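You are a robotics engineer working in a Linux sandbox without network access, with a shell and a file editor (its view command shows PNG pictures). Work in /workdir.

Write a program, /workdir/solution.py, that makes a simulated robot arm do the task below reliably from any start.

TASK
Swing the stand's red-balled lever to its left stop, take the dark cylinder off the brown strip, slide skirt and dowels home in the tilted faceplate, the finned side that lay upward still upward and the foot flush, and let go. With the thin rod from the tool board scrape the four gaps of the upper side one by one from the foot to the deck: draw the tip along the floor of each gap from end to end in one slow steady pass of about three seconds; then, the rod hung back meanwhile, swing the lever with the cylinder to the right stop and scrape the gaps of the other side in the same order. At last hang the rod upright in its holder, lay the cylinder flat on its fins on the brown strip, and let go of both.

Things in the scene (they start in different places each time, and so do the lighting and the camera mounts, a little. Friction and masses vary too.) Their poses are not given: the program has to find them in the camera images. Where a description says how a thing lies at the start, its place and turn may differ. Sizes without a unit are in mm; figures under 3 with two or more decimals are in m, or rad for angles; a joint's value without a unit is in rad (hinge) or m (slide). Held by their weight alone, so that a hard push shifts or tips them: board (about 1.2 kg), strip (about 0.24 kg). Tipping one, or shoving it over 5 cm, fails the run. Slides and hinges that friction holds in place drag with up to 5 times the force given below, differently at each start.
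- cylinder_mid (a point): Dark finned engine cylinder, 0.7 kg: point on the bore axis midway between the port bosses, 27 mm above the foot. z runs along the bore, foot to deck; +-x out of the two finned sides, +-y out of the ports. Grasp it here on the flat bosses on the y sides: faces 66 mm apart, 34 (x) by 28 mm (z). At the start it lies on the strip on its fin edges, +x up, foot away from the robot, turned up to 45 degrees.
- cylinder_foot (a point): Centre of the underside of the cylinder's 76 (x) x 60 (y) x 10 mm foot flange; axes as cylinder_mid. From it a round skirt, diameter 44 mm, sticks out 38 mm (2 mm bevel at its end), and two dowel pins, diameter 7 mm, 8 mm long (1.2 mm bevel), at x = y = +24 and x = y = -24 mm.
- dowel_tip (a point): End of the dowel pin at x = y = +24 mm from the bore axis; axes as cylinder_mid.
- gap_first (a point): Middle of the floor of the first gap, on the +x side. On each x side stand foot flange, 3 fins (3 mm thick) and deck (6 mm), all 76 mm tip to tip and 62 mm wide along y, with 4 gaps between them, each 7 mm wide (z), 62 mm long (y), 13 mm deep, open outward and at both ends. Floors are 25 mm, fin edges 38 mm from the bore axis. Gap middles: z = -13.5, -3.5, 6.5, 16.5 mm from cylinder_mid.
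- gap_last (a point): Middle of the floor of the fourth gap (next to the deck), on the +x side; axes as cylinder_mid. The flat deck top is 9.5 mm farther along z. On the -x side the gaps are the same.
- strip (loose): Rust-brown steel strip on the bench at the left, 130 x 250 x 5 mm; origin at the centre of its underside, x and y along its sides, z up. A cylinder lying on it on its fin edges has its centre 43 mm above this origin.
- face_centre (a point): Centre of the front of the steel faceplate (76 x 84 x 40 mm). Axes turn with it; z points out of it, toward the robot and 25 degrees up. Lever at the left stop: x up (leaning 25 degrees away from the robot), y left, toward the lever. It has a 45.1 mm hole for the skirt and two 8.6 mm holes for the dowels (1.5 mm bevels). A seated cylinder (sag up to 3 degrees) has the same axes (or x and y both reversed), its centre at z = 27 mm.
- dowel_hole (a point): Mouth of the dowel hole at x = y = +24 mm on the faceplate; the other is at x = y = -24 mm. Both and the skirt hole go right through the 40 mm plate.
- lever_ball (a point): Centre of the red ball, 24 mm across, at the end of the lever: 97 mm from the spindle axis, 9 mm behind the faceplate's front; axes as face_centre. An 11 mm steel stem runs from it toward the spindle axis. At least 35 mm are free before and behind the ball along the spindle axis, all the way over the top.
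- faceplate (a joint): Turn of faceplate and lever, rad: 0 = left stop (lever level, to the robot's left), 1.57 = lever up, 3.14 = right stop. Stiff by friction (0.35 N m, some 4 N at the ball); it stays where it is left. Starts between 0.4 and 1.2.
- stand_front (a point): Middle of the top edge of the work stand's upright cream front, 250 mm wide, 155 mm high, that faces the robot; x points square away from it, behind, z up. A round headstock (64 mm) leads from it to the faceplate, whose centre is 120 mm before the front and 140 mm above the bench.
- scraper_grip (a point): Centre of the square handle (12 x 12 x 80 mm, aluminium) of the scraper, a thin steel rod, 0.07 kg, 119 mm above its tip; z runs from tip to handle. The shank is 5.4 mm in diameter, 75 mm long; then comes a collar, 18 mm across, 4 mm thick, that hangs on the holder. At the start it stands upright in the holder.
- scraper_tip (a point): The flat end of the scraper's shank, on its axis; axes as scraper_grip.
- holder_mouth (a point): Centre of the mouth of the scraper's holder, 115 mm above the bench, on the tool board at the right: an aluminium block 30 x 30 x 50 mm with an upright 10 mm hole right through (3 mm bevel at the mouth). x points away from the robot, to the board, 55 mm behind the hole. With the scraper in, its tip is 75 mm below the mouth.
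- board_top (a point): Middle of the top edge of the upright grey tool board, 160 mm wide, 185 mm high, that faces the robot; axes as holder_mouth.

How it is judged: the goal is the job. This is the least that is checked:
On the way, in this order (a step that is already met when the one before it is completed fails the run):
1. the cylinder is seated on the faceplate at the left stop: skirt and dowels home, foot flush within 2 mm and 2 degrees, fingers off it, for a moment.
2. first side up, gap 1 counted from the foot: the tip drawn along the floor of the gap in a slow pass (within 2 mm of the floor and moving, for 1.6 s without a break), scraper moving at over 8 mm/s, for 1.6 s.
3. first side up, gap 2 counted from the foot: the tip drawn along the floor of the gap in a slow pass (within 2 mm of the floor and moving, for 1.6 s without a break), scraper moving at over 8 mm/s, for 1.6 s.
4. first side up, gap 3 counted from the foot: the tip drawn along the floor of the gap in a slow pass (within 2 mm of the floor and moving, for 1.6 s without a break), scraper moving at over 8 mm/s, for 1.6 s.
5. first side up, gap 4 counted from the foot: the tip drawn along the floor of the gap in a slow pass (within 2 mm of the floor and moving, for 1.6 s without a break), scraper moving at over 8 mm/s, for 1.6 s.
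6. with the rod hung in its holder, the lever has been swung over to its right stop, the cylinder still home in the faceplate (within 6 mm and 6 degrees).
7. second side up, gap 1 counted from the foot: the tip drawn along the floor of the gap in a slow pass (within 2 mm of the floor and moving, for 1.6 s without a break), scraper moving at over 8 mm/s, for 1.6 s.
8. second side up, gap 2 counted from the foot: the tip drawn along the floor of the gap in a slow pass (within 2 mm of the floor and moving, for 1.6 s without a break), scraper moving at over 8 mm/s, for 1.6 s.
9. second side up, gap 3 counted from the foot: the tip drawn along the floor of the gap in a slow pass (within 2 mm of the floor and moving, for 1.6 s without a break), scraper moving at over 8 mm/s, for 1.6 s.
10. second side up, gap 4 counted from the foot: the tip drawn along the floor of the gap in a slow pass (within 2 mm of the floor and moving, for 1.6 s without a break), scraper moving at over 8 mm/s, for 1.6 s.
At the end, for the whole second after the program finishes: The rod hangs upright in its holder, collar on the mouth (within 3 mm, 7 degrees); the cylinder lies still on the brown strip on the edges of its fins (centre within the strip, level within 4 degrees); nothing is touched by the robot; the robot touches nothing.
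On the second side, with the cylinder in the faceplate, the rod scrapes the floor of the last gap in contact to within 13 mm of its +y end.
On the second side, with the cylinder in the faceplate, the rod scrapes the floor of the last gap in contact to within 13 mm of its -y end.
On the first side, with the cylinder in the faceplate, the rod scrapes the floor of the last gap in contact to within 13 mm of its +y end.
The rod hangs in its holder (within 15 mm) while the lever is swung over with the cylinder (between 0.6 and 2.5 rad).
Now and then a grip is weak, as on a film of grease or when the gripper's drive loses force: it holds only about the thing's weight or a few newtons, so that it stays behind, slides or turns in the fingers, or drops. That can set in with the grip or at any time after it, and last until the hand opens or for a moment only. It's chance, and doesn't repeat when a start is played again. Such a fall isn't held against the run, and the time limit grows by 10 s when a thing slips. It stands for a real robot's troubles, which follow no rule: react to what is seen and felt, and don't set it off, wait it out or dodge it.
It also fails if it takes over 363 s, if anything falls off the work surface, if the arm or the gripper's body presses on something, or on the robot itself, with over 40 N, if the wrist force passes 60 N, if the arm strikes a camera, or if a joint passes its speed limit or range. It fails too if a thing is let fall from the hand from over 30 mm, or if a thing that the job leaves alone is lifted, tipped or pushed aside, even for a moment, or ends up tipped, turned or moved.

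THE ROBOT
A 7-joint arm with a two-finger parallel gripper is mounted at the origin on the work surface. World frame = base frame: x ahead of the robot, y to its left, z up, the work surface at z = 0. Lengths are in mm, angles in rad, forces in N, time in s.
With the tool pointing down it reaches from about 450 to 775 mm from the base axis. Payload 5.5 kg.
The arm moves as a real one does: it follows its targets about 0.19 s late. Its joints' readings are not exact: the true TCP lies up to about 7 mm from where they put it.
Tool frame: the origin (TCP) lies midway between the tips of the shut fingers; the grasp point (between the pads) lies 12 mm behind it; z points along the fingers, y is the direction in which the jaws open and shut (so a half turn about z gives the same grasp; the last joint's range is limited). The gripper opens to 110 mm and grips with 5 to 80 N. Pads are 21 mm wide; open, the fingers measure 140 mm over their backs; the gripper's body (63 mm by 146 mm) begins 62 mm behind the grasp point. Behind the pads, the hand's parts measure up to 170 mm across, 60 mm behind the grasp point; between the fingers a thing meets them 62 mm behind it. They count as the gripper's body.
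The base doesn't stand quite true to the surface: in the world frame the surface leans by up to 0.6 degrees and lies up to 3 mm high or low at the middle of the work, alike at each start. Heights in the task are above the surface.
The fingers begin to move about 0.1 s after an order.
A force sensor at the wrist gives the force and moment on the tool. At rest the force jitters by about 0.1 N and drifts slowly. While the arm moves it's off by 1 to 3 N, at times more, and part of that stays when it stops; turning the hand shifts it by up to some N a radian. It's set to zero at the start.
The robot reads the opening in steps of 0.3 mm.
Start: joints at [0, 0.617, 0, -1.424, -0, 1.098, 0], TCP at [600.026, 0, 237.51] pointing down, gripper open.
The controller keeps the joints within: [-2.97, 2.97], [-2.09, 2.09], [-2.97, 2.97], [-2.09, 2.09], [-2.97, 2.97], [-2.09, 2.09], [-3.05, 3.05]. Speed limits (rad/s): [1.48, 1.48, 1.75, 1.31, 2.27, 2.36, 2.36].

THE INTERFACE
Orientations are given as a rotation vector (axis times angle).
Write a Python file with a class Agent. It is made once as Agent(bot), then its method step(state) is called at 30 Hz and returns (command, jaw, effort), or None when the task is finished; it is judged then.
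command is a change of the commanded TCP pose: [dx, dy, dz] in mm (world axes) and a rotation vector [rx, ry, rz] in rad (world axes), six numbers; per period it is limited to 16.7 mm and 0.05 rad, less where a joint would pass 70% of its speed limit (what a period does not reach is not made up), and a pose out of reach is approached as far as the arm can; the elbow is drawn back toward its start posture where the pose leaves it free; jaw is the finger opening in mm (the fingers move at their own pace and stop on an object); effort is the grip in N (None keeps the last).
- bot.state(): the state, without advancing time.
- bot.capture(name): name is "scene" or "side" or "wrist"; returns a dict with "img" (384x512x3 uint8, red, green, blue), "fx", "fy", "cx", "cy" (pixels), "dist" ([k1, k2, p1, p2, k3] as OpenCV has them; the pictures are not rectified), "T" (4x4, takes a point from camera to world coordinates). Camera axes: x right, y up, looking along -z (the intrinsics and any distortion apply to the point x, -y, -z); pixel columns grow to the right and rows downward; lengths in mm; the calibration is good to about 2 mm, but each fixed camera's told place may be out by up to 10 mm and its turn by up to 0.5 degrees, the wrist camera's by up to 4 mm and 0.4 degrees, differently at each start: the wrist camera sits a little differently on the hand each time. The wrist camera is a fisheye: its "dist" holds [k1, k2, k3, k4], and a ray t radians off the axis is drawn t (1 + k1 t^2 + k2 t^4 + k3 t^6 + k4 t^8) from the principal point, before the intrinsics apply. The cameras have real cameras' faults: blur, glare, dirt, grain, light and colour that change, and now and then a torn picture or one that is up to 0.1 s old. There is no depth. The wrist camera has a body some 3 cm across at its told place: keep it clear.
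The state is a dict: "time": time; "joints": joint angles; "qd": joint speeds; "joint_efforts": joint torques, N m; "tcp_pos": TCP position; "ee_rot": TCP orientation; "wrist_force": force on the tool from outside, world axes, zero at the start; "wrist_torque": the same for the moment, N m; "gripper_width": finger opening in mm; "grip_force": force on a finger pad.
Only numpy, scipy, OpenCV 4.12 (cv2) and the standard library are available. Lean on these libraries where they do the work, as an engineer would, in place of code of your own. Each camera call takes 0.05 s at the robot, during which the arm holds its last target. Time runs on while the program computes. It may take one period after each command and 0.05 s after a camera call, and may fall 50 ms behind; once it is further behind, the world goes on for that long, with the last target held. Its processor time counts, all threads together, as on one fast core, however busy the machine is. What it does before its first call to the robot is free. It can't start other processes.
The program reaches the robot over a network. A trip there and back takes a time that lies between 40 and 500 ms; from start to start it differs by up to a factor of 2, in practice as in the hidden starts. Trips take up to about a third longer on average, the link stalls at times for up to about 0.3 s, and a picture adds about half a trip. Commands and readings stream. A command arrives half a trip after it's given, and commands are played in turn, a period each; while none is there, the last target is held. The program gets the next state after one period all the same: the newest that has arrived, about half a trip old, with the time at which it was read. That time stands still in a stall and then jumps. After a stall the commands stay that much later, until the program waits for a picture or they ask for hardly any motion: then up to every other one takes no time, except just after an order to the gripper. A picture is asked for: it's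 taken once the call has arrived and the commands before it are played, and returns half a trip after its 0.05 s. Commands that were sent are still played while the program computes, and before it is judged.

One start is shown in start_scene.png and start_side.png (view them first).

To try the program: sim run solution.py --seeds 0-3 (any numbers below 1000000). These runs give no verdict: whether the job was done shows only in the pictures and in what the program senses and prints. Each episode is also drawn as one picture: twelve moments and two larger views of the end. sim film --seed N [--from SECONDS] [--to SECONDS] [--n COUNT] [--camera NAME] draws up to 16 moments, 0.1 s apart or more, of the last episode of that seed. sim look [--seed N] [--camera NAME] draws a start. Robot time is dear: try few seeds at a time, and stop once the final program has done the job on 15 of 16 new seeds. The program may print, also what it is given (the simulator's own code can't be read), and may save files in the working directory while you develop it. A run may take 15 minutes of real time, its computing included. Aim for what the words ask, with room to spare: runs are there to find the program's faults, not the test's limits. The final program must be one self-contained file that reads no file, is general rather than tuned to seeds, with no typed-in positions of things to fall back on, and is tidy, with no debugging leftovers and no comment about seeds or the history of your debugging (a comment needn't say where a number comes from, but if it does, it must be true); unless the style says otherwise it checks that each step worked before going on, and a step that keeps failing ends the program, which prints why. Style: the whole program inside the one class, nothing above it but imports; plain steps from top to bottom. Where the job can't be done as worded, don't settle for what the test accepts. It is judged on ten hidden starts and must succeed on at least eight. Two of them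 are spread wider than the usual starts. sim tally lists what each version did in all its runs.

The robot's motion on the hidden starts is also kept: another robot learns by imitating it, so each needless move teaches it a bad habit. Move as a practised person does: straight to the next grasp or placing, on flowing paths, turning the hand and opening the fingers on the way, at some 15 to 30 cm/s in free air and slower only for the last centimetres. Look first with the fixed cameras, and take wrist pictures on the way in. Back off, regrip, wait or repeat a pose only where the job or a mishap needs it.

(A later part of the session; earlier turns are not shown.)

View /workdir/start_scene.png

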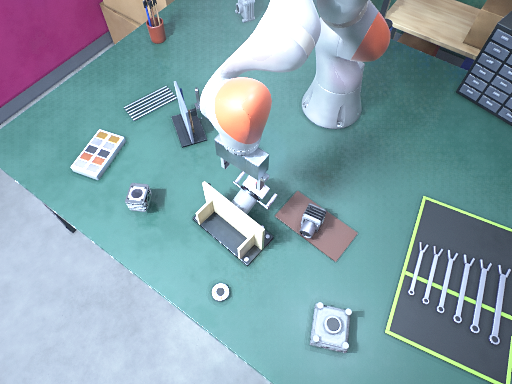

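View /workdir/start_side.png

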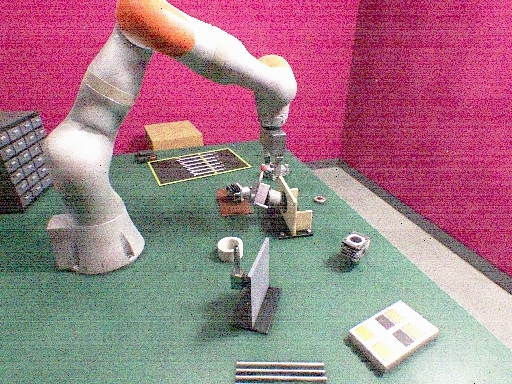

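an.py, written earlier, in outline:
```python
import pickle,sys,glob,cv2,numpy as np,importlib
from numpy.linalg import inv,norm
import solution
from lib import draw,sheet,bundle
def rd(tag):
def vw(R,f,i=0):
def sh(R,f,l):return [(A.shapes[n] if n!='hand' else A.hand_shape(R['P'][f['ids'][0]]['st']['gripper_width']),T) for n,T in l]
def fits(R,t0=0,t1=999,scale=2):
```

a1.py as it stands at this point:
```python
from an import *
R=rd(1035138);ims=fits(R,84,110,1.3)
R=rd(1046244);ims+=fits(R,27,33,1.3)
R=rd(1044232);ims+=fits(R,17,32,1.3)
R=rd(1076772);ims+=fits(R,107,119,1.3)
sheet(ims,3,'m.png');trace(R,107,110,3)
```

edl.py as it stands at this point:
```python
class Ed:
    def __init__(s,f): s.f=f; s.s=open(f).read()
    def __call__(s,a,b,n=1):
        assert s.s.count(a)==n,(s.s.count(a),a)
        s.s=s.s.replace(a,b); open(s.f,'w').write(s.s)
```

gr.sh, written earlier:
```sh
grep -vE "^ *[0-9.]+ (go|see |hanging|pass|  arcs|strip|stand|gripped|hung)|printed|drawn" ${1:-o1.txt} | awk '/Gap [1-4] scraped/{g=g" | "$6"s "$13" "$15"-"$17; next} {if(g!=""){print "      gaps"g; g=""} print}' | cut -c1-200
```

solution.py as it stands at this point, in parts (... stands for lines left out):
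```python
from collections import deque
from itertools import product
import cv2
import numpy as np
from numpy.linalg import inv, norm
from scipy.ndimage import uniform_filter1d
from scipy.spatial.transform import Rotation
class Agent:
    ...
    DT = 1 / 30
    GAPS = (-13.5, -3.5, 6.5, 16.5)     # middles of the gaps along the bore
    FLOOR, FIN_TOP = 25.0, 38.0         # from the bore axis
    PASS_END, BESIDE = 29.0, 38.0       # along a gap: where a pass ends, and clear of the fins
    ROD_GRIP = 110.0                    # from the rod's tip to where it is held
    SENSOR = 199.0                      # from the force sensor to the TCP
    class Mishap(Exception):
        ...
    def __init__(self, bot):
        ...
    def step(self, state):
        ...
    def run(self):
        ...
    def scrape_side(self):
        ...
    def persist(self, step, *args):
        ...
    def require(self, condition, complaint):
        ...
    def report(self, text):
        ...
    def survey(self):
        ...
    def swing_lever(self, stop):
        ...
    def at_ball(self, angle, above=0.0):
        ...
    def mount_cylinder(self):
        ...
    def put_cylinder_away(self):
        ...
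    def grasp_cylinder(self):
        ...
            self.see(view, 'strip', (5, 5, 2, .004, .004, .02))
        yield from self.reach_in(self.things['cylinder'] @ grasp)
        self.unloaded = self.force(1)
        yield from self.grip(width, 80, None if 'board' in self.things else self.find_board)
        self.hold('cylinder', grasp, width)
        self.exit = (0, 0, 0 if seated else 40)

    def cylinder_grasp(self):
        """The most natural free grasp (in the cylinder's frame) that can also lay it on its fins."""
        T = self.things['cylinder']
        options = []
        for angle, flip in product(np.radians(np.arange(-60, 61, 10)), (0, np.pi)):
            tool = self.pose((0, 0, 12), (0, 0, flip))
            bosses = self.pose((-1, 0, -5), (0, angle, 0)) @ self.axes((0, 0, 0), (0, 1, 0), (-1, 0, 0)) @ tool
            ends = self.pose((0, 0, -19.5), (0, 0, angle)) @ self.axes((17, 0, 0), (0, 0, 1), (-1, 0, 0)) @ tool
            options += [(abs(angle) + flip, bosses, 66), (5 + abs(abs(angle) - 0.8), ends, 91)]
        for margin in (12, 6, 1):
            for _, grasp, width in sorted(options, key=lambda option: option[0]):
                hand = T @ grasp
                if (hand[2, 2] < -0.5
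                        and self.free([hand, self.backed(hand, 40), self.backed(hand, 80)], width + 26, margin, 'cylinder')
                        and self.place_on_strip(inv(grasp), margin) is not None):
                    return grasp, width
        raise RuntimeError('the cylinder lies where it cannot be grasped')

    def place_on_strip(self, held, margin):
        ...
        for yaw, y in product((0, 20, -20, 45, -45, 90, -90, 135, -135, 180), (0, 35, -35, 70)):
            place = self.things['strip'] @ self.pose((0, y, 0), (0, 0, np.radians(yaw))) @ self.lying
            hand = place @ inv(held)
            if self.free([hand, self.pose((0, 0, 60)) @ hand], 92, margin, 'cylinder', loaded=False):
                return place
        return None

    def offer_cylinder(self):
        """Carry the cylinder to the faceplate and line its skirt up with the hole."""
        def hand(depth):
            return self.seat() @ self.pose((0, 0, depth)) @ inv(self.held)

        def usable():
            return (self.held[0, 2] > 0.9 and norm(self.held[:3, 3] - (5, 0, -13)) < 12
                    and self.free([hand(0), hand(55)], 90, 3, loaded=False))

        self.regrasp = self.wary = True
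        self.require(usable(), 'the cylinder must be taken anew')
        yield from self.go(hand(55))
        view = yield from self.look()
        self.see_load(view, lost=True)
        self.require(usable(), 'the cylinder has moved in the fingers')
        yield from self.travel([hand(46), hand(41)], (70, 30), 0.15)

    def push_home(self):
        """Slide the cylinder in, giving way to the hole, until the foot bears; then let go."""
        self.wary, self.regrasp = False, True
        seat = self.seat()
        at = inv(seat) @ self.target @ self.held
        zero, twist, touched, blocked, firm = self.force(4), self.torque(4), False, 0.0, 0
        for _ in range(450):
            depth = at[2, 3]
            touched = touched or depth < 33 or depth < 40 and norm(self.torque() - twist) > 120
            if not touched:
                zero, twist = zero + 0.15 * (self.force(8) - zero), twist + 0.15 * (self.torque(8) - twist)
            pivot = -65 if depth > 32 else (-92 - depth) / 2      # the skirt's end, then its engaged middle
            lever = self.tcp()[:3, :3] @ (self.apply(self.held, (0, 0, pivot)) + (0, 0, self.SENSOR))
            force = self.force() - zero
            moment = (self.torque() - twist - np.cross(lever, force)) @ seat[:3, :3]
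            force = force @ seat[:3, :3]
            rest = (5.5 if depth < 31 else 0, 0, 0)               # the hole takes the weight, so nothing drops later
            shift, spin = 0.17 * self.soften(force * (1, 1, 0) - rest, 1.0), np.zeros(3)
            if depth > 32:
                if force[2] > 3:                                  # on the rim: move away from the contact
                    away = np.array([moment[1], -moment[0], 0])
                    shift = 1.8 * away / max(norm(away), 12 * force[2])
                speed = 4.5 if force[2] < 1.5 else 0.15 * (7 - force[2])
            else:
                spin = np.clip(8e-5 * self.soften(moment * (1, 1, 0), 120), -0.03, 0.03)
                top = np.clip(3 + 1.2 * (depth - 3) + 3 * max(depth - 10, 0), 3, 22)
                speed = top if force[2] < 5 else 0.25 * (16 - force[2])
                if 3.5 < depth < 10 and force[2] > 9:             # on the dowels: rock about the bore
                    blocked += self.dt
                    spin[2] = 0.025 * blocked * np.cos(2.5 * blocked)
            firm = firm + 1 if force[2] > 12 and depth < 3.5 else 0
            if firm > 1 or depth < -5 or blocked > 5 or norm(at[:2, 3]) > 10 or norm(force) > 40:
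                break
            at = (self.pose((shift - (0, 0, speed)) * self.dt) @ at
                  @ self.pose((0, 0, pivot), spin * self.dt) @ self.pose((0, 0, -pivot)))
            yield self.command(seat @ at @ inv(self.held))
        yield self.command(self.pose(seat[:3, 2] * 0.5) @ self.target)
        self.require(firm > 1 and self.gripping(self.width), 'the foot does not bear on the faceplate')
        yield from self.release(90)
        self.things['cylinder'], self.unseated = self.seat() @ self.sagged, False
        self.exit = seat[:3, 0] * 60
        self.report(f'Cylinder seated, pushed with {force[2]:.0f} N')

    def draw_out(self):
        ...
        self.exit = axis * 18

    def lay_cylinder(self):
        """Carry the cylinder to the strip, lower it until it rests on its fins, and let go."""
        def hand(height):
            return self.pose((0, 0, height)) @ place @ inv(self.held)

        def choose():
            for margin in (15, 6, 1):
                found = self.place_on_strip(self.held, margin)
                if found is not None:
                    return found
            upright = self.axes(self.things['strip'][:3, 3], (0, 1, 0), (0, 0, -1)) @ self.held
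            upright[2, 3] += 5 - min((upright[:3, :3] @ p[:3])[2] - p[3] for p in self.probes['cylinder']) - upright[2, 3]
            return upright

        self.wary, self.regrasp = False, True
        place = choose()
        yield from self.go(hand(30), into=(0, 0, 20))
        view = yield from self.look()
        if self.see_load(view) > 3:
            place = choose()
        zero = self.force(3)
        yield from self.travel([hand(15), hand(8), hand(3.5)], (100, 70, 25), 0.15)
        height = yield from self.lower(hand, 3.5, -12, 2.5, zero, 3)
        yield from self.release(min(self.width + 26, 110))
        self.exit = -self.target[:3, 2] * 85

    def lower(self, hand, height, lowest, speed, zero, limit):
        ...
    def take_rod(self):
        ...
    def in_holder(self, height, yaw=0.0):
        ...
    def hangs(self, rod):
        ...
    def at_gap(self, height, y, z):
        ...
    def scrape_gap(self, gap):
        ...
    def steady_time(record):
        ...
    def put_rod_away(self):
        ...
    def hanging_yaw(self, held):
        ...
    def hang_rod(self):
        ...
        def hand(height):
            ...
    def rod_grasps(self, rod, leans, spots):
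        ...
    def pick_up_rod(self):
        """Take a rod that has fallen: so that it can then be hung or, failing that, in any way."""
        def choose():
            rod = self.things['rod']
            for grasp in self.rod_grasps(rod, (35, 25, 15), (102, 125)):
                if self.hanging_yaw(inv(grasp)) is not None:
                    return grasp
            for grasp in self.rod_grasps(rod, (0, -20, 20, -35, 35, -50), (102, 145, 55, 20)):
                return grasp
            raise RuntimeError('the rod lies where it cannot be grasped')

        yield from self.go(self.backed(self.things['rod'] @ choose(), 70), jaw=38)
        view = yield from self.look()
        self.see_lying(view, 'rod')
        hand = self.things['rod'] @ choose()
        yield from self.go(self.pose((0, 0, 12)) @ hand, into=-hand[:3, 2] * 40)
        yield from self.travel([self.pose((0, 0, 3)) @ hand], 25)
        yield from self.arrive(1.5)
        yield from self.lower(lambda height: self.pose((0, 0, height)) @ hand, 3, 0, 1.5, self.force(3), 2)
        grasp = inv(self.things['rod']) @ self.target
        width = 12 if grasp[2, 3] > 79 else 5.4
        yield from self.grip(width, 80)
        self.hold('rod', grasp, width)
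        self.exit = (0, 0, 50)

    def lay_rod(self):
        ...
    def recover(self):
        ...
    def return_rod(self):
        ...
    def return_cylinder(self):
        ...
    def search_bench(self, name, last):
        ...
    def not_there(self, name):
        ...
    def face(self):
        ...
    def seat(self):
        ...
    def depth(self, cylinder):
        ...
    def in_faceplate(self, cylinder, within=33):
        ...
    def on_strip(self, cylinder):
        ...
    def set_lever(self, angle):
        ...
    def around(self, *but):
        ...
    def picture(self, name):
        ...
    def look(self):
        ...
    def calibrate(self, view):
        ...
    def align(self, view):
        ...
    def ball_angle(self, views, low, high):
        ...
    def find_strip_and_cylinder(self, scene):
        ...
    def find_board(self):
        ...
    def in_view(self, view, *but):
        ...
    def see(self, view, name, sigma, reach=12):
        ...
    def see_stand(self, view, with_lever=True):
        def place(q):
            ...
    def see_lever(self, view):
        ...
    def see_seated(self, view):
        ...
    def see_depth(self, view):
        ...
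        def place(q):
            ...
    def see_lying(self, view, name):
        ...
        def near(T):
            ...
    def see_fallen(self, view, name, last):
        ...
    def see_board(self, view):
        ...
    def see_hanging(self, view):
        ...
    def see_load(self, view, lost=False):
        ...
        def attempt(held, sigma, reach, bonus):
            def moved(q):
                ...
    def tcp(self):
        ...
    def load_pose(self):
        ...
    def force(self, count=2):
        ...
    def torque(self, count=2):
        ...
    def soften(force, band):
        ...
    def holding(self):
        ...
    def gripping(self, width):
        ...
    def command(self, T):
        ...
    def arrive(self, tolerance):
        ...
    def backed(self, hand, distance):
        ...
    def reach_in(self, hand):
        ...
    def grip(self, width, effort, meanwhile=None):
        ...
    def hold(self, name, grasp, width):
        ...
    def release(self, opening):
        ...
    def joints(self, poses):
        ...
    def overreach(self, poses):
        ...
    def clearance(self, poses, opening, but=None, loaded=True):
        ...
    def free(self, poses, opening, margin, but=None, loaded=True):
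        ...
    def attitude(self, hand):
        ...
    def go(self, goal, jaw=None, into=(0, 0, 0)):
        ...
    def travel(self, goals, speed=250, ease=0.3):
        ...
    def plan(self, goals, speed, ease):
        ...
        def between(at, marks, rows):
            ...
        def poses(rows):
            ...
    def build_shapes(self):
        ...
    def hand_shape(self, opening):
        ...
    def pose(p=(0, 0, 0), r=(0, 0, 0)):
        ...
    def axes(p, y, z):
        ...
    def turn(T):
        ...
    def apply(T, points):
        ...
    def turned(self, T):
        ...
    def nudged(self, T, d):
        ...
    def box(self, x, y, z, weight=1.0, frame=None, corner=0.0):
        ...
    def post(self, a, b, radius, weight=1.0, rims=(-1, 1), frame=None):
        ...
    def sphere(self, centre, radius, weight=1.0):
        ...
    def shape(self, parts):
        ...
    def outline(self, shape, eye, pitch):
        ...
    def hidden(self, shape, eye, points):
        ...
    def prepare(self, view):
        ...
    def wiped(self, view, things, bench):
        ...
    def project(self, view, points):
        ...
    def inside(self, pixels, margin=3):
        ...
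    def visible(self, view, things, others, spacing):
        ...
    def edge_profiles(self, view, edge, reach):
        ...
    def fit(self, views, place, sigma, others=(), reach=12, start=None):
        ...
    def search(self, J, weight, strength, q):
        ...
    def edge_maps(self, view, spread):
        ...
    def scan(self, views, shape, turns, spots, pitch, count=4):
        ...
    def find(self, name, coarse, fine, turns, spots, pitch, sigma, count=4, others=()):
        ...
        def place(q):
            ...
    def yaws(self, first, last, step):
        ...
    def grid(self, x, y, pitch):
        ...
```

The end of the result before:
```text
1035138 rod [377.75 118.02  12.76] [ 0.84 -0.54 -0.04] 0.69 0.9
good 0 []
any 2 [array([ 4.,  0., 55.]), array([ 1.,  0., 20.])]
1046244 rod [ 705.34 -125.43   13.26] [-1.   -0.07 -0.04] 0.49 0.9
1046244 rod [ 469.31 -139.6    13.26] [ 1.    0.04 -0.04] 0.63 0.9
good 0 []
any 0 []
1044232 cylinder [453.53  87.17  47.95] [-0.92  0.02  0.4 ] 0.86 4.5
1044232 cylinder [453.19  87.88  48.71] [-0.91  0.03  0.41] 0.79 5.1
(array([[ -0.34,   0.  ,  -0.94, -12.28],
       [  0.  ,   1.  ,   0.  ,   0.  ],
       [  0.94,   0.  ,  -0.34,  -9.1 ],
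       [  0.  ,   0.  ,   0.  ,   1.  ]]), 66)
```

```bash
cd /workdir && python3 - <<'EOF'
s=open('hook.txt').read()
s=s.replace("1044232: ('cylinder', 1, 1.5)","1044232: ('cylinder', 1, 3.6)").replace("1046244: ('rod', 1, 1.2)","1046244: ('rod', 1, 12.0)").replace("-1, 2.3)","-1, 1.75)")
s=s.replace("""        if r and 0 <""","""        if r and getattr(s, 'tag', 0) in (1046244,):
            if st['time'] > getattr(s, 'drop', 1e9):
                if r[1] > 5: s.drop = 1e9
                else: r = (r[0], r[1], 5)
        elif r and 0 <""")
open('hook.txt','w').write(s)
EOF
cat dev.py hook.txt > devh.py; sim run devh.py --seeds 8-11 > o1.txt 2>&1; sh gr.sh
```

```text
seed 8: ran (120.48 s, 1.83 s of it while the program computed)
  peaks (forces smoothed over 0.04 s; joint_speed as a share of its limit): {'wrist_N': 28.84, 'joint_speed': 0.53}
    tag 1076772
      9.1 s  Lever at the left stop
      11.1 lying [-4.921 -0.25   1.38 ] 0.853
      21.4 seated [-1.031 -0.246 -1.02 ] [ 0.002 -0.001  0.   ] [10.564 -1.57  14.09 ] 0.0
     21.7 s  Cylinder seated, pushed with 14 N
      28.9 seated depth 0.427 0.858
      gaps | 2.9s 24.1 2.7-6.2 | 2.2s 23.4 1.7-4.7 | 2.9s 23.3 2.0-5.3 | 2.9s 22.5 2.0-5.2
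     56.4 s  Rod hung in its holder
     67.0 s  Lever at the right stop
      73.4 seated depth 0.215 0.897
      gaps | 2.9s 22.4 2.3-6.0 | 2.9s 21.6 1.5-5.3 | 2.9s 21.6 2.1-5.7 | 2.9s 21.0 2.1-5.4
    103.7 s  Rod hung in its holder
     106.5 seated depth 1.7 0.978
    108.5 s  Mishap in put_cylinder_away: the grip on the cylinder is weak
     110.7 seated depth 1.645 0.977
     117.5 laid 0.667 [-0.645 -1.85   8.498]
     119.1 lying [-0.079 -0.484 -1.186] 0.834
    119.1 s  Cylinder on the strip
    119.1 s  Done
seed 9: ran (129.87 s, 1.92 s of it while the program computed)
  peaks (forces smoothed over 0.04 s; joint_speed as a share of its limit): {'wrist_N': 27.38, 'joint_speed': 0.57}
    tag 1046244
      7.5 s  Lever at the left stop
       9.6 lying [-6.387 -1.107  2.477] 0.846
     11.6 s  Mishap in mount_cylinder: the grip on the cylinder is weak
      13.8 lying [-0.243 -0.08  -1.378] 0.843
      24.2 seated [-0.791  0.394 -0.405] [ 0.002  0.003 -0.   ] [12.677  0.631 13.605] 0.0
     24.5 s  Cylinder seated, pushed with 14 N
      31.0 seated depth 0.321 0.869
      gaps | 2.9s 25.0 2.3-5.2
     41.0 s  Mishap in scrape_gap: the grip on the rod is weak
     47.2 s  Rod hung in its holder
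      52.4 seated depth 1.174 0.85
      gaps | 2.9s 25.3 1.9-5.2 | 2.9s 24.7 1.5-4.7 | 2.1s 24.9 2.1-5.4
     74.1 s  Rod hung in its holder
     84.5 s  Lever at the right stop
      90.2 seated depth 0.08 0.869
      gaps | 2.9s 25.3 2.7-5.9 | 2.9s 24.7 1.9-3.9 | 2.9s 24.4 2.1-5.1 | 2.9s 23.8 1.9-4.7
    117.2 s  Rod hung in its holder
     119.6 seated depth 2.106 0.999
     127.0 laid 0.5 [-1.067 -0.7    6.548]
     128.5 lying [ 0.268 -0.148 -0.772] 0.854
    128.5 s  Cylinder on the strip
    128.5 s  Done
seed 10: ran (30.97 s, 8.56 s of it while the program computed)
  peaks (forces smoothed over 0.04 s; joint_speed as a share of its limit): {'wrist_N': 24.99, 'joint_speed': 0.58}
    tag 1044232
      8.1 s  Lever at the left stop
      10.7 lying [-2.347 -3.121  1.128] 0.896
     16.7 s  Mishap in mount_cylinder: the cylinder has left the hand
      18.4 seated depth 0.8 0.194
     18.4 s  Mishap in mount_cylinder: the cylinder is not where it was thought to be
      20.1 searched [[  0.999   0.033   0.009 497.104]
     20.1 s  Mishap in mount_cylinder: the cylinder is not found
      25.8 searched [[ -0.998   0.066  -0.002 511.126]
     25.8 s  Stopped: the cylinder lies where it cannot be grasped
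seed 11: ran (147.67 s, 2.68 s of it while the program computed)
  peaks (forces smoothed over 0.04 s; joint_speed as a share of its limit): {'wrist_N': 27.04, 'joint_speed': 0.68}
    tag 1035138
      7.8 s  Lever at the left stop
      10.6 lying [-1.838  3.702  0.762] 0.815
      21.1 seated [ 0.235 -0.215 -1.026] [ 0.003  0.008 -0.   ] [13.419 -0.742 14.409] 0.0
     21.4 s  Cylinder seated, pushed with 14 N
      28.8 seated depth 0.507 0.839
      gaps | 2.9s 26.0 1.9-5.4 | 2.8s 25.4 2.0-4.9 | 2.9s 25.2 1.8-4.9 | 2.9s 24.7 2.0-4.8
     56.2 s  Rod hung in its holder
     67.7 s  Lever at the right stop
      74.7 seated depth 0.232 0.877
      gaps | 2.9s 25.6 2.3-5.9
     81.3 s  Mishap in scrape_gap: the grip on the rod is weak
     81.3 s  Mishap in scrape_gap: the rod has left the hand
      84.3 searched [[ -0.029  -0.61    0.792 299.079]
      87.0 lying [-4.766  5.783  0.001] 0.693
    104.8 s  Rod hung in its holder
     112.0 seated depth 0.917 0.827
      gaps | 2.8s 25.8 1.4-4.5 | 2.8s 25.5 2.2-5.6 | 2.9s 25.2 2.1-5.2
    133.8 s  Rod hung in its holder
     136.7 seated depth 1.789 0.95
     143.8 laid 1.25 [-1.519 -1.816 11.915]
     146.2 lying [ 0.026 -0.276 -0.961] 0.845
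    146.2 s  Cylinder on the strip
    146.2 s  Done
4 run
```

```bash
cd /workdir && cp d/run_1044232.pkl d/drop/ && grep -A3 searched o1.txt | head -12; cat > a1.py <<'EOF'
from an import *
R=rd(1044232);ims=fits(R,17,32,1.3)
R=rd(1035138);ims+=fits(R,84,110,1.3)
sheet(ims,3,'m.png');trace(R,87,106,15)
EOF
python3 a1.py
```

View /workdir/m.png

```text
      20.1 searched [[  0.999   0.033   0.009 497.104]
     [ -0.033   0.999   0.001  75.571]
     [ -0.009  -0.002   1.     68.039]
     [  0.      0.      0.      1.   ]] 0.521
--
      25.8 searched [[ -0.998   0.066  -0.002 511.126]
     [  0.066   0.998   0.008  79.517]
     [  0.002   0.008  -1.     28.699]
     [  0.      0.      0.      1.   ]] 0.647
--
      84.3 searched [[ -0.029  -0.61    0.792 299.079]
     [ -0.022   0.792   0.61   37.789]
87.17 [-290.33 -152.01 -285.75] err [-0.2  -0.1  -0.64] F [-0.83 -0.21 -0.86] M [ 0.01 -0.84 -0.01] w37.9 g0
87.66 [-287.12 -136.41 -229.75] err [ -4.57  -1.68 -46.37] F [-1.64 -0.23 -2.24] M [-0.01 -0.84 -0.  ] w37.9 g0
88.17 [-290.92 -136.41 -223.22] err [ 3.59 -0.01 -6.11] F [-0.48  0.18 -0.74] M [ 0.   -0.82  0.01] w37.9 g0
88.66 [-292.37 -136.41 -221.14] err [ 0.56  0.01 -0.76] F [-0.81 -0.16 -0.84] M [ 0.01 -0.85  0.01] w37.9 g0
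89.17 [-292.8  -136.41 -220.53] err [ 0.31  0.   -0.44] F [-0.76 -0.15 -0.78] M [ 0.   -0.83  0.  ] w37.9 g0
89.67 [-293.23 -136.41 -219.91] err [ 0.32  0.   -0.44] F [-0.73 -0.25 -0.64] M [ 0.01 -0.84  0.02] w37.9 g0
90.17 [-293.66 -136.41 -219.3 ] err [ 0.31  0.   -0.44] F [-0.72 -0.18 -0.82] M [-0.01 -0.85 -0.01] w37.9 g0
90.67 [-294.04 -136.41 -218.77] err [ 0.25  0.   -0.36] F [-0.75 -0.17 -0.38] M [ 0.   -0.84  0.01] w37.9 g0
91.16 [-293.94 -136.41 -218.9 ] err [-0.08 -0.    0.13] F [-0.66  0.06 -1.05] M [-0.01 -0.83  0.01] w11.1 g80
91.66 [-266.11 -127.33 -248.48] err [-43.68  24.93  32.66] F [-2.55  0.28  1.1 ] M [-0.16 -0.99  0.06] w11.1 g80
92.17 [-329.35 -108.84 -196.72] err [ 2.61 84.85 -4.3 ] F [ 0.15  0.39 -0.01] M [-0.72 -0.54  0.15] w11.1 g80
92.66 [-444.51   -8.18 -102.63] err [ 56.25  67.99 -18.96] F [ 0.11 -0.46 -0.27] M [-0.93  0.2   0.15] w11.1 g80
93.17 [-499.77  209.21   34.62] err [ 79.85  21.3  -33.74] F [0.73 0.64 0.83] M [-0.6   0.94  0.13] w11.1 g80
93.66 [-424.92  410.19  175.34] err [ 32.85 -17.77 -45.4 ] F [ 2.26 -0.52 -0.8 ] M [-0.04  1.25  0.07] w11.1 g80
94.17 [-405.97  413.19  188.89] err [-4.63 -0.4  -4.37] F [ 3.4  -1.21 -0.63] M [-0.01  1.41  0.  ] w11.1 g80
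95.03 [-400.95  407.78  190.23] err [-12.23   0.16  -6.11] F [ 1.75 -0.53 -1.31] M [-0.02  1.34  0.01] w11.1 g80
95.54 [-400.14  407.19  190.56] err [-0.81 -0.01 -0.45] F [ 2.21 -0.93 -1.04] M [-0.03  1.35 -0.  ] w11.1 g80
96.04 [-398.89  407.21  191.4 ] err [-0.86 -0.01 -0.59] F [ 2.1  -0.65 -0.78] M [-0.01  1.35 -0.  ] w11.1 g80
96.54 [-397.64  407.23  192.23] err [-0.87 -0.02 -0.59] F [ 1.98 -0.59 -1.01] M [-0.02  1.36 -0.  ] w11.1 g80
97.03 [-396.39  407.25  193.06] err [-0.89 -0.01 -0.61] F [ 1.75 -0.66 -0.95] M [-0.03  1.35  0.  ] w11.1 g80
97.54 [-395.14  407.27  193.89] err [-0.87 -0.02 -0.59] F [ 2.27 -0.96 -0.82] M [-0.03  1.36  0.  ] w11.1 g80
98.04 [-393.9   407.29  194.72] err [-0.87 -0.02 -0.59] F [ 2.15 -0.77 -0.99] M [-0.03  1.34  0.  ] w11.1 g80
98.54 [-392.65  407.3   195.56] err [-0.87 -0.02 -0.59] F [ 1.98 -0.71 -1.07] M [-0.03  1.35  0.01] w11.1 g80
99.04 [-391.4   407.32  196.39] err [-0.87 -0.02 -0.59] F [ 1.91 -0.85 -0.94] M [-0.03  1.35  0.  ] w11.1 g80
99.54 [-390.15  407.34  197.22] err [-0.86 -0.01 -0.59] F [ 1.85 -0.84 -0.89] M [-0.04  1.36 -0.  ] w11.1 g80
100.04 [-388.9   407.36  198.05] err [-0.87 -0.02 -0.59] F [ 1.95 -0.83 -0.89] M [-0.03  1.35  0.01] w11.1 g80
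100.54 [-373.12  407.6   208.57] err [-14.91  -0.22  -9.94] F [ 1.57 -1.24 -1.19] M [-0.02  1.31  0.01] w11.1 g80
101.04 [-344.46  408.02  227.67] err [-20.36  -0.21 -13.61] F [ 2.28 -1.27 -1.04] M [-0.03  1.34 -0.  ] w11.1 g80
101.54 [-337.98  408.12  231.99] err [-2.44 -0.02 -1.67] F [ 2.26 -0.61 -0.54] M [-0.03  1.38  0.  ] w11.1 g80
102.04 [-337.08  408.13  232.59] err [-0.7  -0.01 -0.48] F [ 2.21 -0.84 -0.82] M [-0.01  1.35  0.  ] w11.1 g80
102.54 [-336.04  408.15  233.29] err [-0.72 -0.01 -0.5 ] F [ 1.95 -0.93 -1.21] M [-0.01  1.37 -0.  ] w11.1 g80
103.04 [-335.    408.17  233.98] err [-0.72 -0.01 -0.49] F [ 2.02 -0.8  -1.03] M [-0.03  1.35 -0.01] w11.1 g80
103.54 [-333.96  408.18  234.67] err [-0.72 -0.01 -0.49] F [ 1.88 -0.66 -0.84] M [-0.03  1.35  0.  ] w11.1 g80
104.04 [-332.92  408.2   235.37] err [-0.72 -0.01 -0.49] F [ 2.12 -0.93 -1.06] M [-0.02  1.35  0.01] w11.1 g80
104.54 [-332.71  408.2   235.5 ] err [-0.08 -0.02  0.04] F [-3.18 -0.94 -5.86] M [-0.01  0.3   0.01] w11.1 g80
105.04 [-332.71  408.2   215.44] err [ 0.02  0.   20.05] F [ 1.55 -0.67 -1.4 ] M [-0.02  1.23  0.  ] w37.9 g0
105.54 [-352.07  434.49   73.85] err [11.78 -0.14 21.54] F [ 4.65 -1.29 -1.74] M [ 0.06  1.29 -0.  ] w37.9 g0
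```

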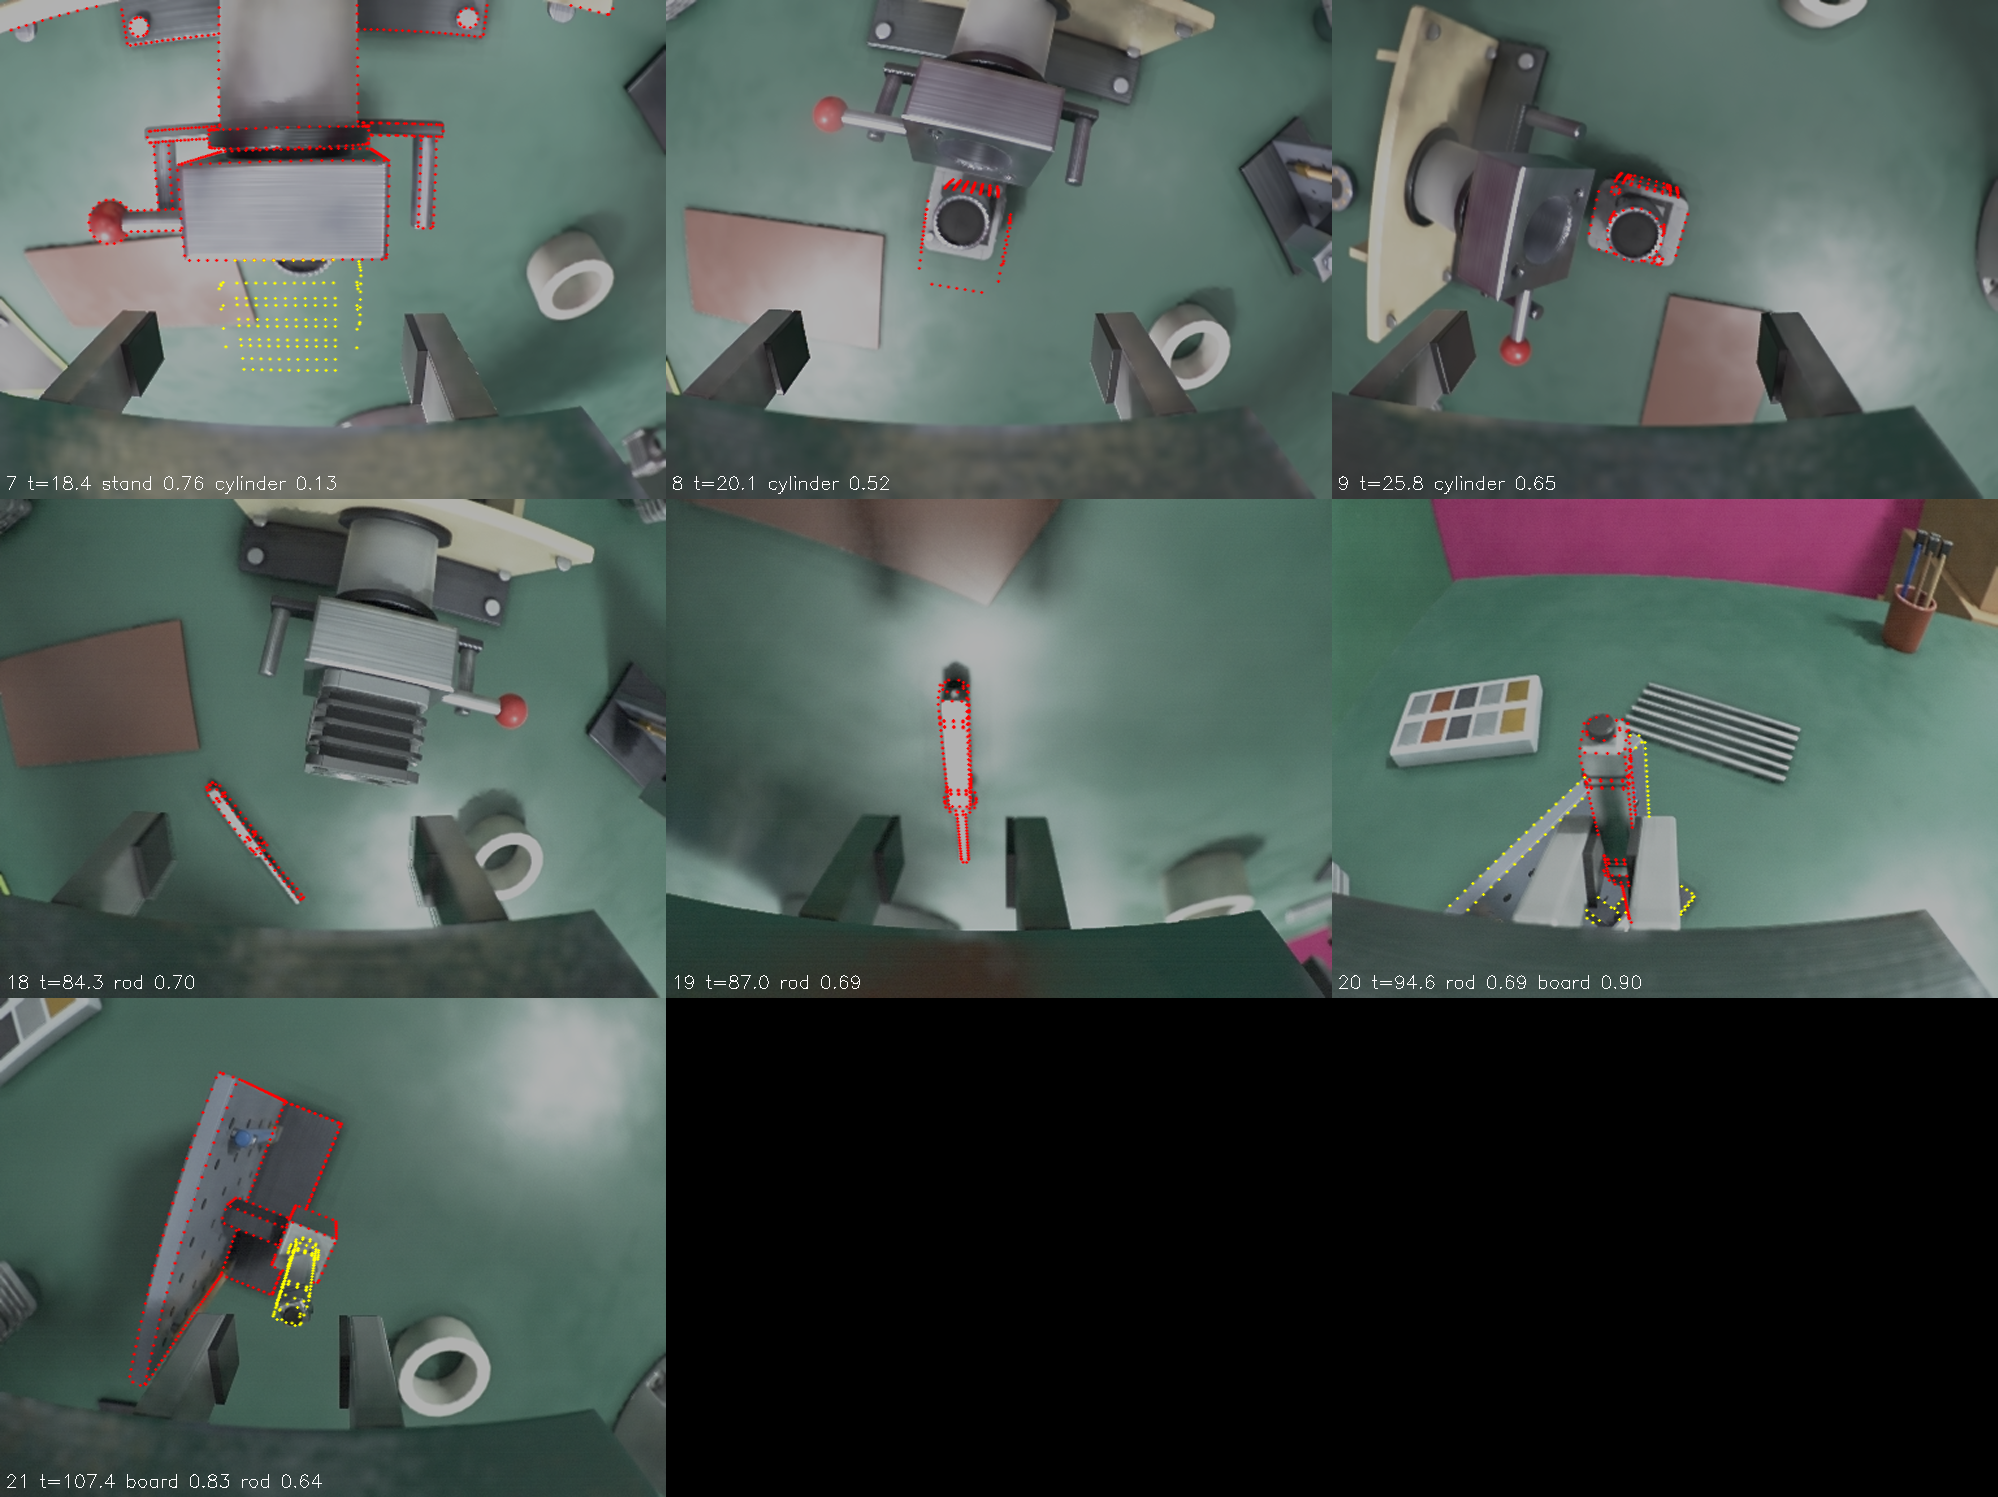

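```bash
cd /workdir && cat > ed10.py <<'EOF'
from edl import Ed
rep=Ed('head.txt')
s=rep.s;a=s.index("    def cylinder_grasp(self):");b=s.index("    def offer_cylinder(self):")
rep(s[a:b],'''    def cylinder_grasps(self, T, margin, widest=60):
        """Free grasps (in the cylinder's frame) with their widths, the most natural first."""
        options = []
        for angle, flip in product(np.radians(np.arange(-widest, widest + 1, 10)), (0, np.pi)):
            tool = self.pose((0, 0, 12 - 10 * abs(np.sin(angle))), (0, 0, flip))
            bosses = self.pose((-1, 0, -5), (0, angle, 0)) @ self.axes((0, 0, 0), (0, 1, 0), (-1, 0, 0)) @ tool
            ends = self.pose((0, 0, -19.5), (0, 0, angle)) @ self.axes((8, 0, 0), (0, 0, 1), (-1, 0, 0)) @ tool
            fins = self.pose(r=(0, 0, np.pi / 2)) @ bosses
            options += [(abs(angle) + flip, bosses, 66), (5 + abs(abs(angle) - 0.8), ends, 91)]
            options += [(8 + flip, fins, 76)] * (widest > 90)
        for _, grasp, width in sorted(options, key=lambda option: option[0]):
            hands = [self.backed(T @ grasp, back) for back in (0, 40, 80)]
            if hands[0][2, 2] < -0.45 and self.free(hands, min(width + 26, 110), margin, 'cylinder'):
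                yield grasp, width

    def cylinder_grasp(self):
        """A grasp that can lay the cylinder on its fins or, failing that, any."""
        T = self.things['cylinder']
        for margin in (12, 6, 2):
            for grasp, width in self.cylinder_grasps(T, margin):
                if next(self.places(inv(grasp), margin, self.lying), None) is not None:
                    return grasp, width
        for margin in (12, 6, 2):
            for found in self.cylinder_grasps(T, margin, 180):
                return found
        raise RuntimeError('the cylinder lies where it cannot be grasped')

    def places(self, held, margin, rest):
        """Poses on the strip at which the hand can set the cylinder down in a resting pose."""
        for yaw, y in product((0, 20, -20, 45, -45, 90, -90, 135, -135, 180), (0, 35, -35, 70)):
            place = self.things['strip'] @ self.pose((0, y, 0), (0, 0, np.radians(yaw))) @ rest
            hand = place @ inv(held)
            if hand[2, 2] < -0.45 and self.free([hand, self.pose((0, 0, 60)) @ hand], 92, margin, 'cylinder', False):
                yield place

    def place_on_strip(self):
        """Where to set the held cylinder down: on its fins or else so that the next grasp can lay it on them."""
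        for margin in (15, 6, 2):
            for place in self.places(self.held, margin, self.lying):
                return place
        for (rest, _), turn in product(self.rests['cylinder'], self.yaws(0, 180, 180)):
            for place in self.places(self.held, 10, self.pose((0, 0, 4)) @ rest @ turn):
                place = place @ inv(turn) if (place @ inv(turn))[2, 0] > place[2, 0] else place
                if any(next(self.places(inv(grasp), 6, self.lying), None) is not None
                       for grasp, _ in self.cylinder_grasps(place, 6)):
                    return place
        raise RuntimeError('the cylinder is held so that it cannot be set down')

''')
s=rep.s;a=s.index("        def choose():\n            for margin in (15, 6, 1):");b=s.index("        self.wary, self.regrasp = False, True\n        place = choose()")
rep(s[a:b],"")
rep("place = choose()","place = self.place_on_strip()",2)
EOF
python3 ed10.py; sed -n '/def place_on_strip/,/def offer/p' head.txt
```

```text
    def place_on_strip(self):
        """Where to set the held cylinder down: on its fins or else so that the next grasp can lay it on them."""
        for margin in (15, 6, 2):
            for place in self.places(self.held, margin, self.lying):
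                return place
        for (rest, _), turn in product(self.rests['cylinder'], self.yaws(0, 180, 180)):
            for place in self.places(self.held, 10, self.pose((0, 0, 4)) @ rest @ turn):
                place = place @ inv(turn) if (place @ inv(turn))[2, 0] > place[2, 0] else place
                if any(next(self.places(inv(grasp), 6, self.lying), None) is not None
                       for grasp, _ in self.cylinder_grasps(place, 6)):
                    return place
        raise RuntimeError('the cylinder is held so that it cannot be set down')

    def offer_cylinder(self):
```

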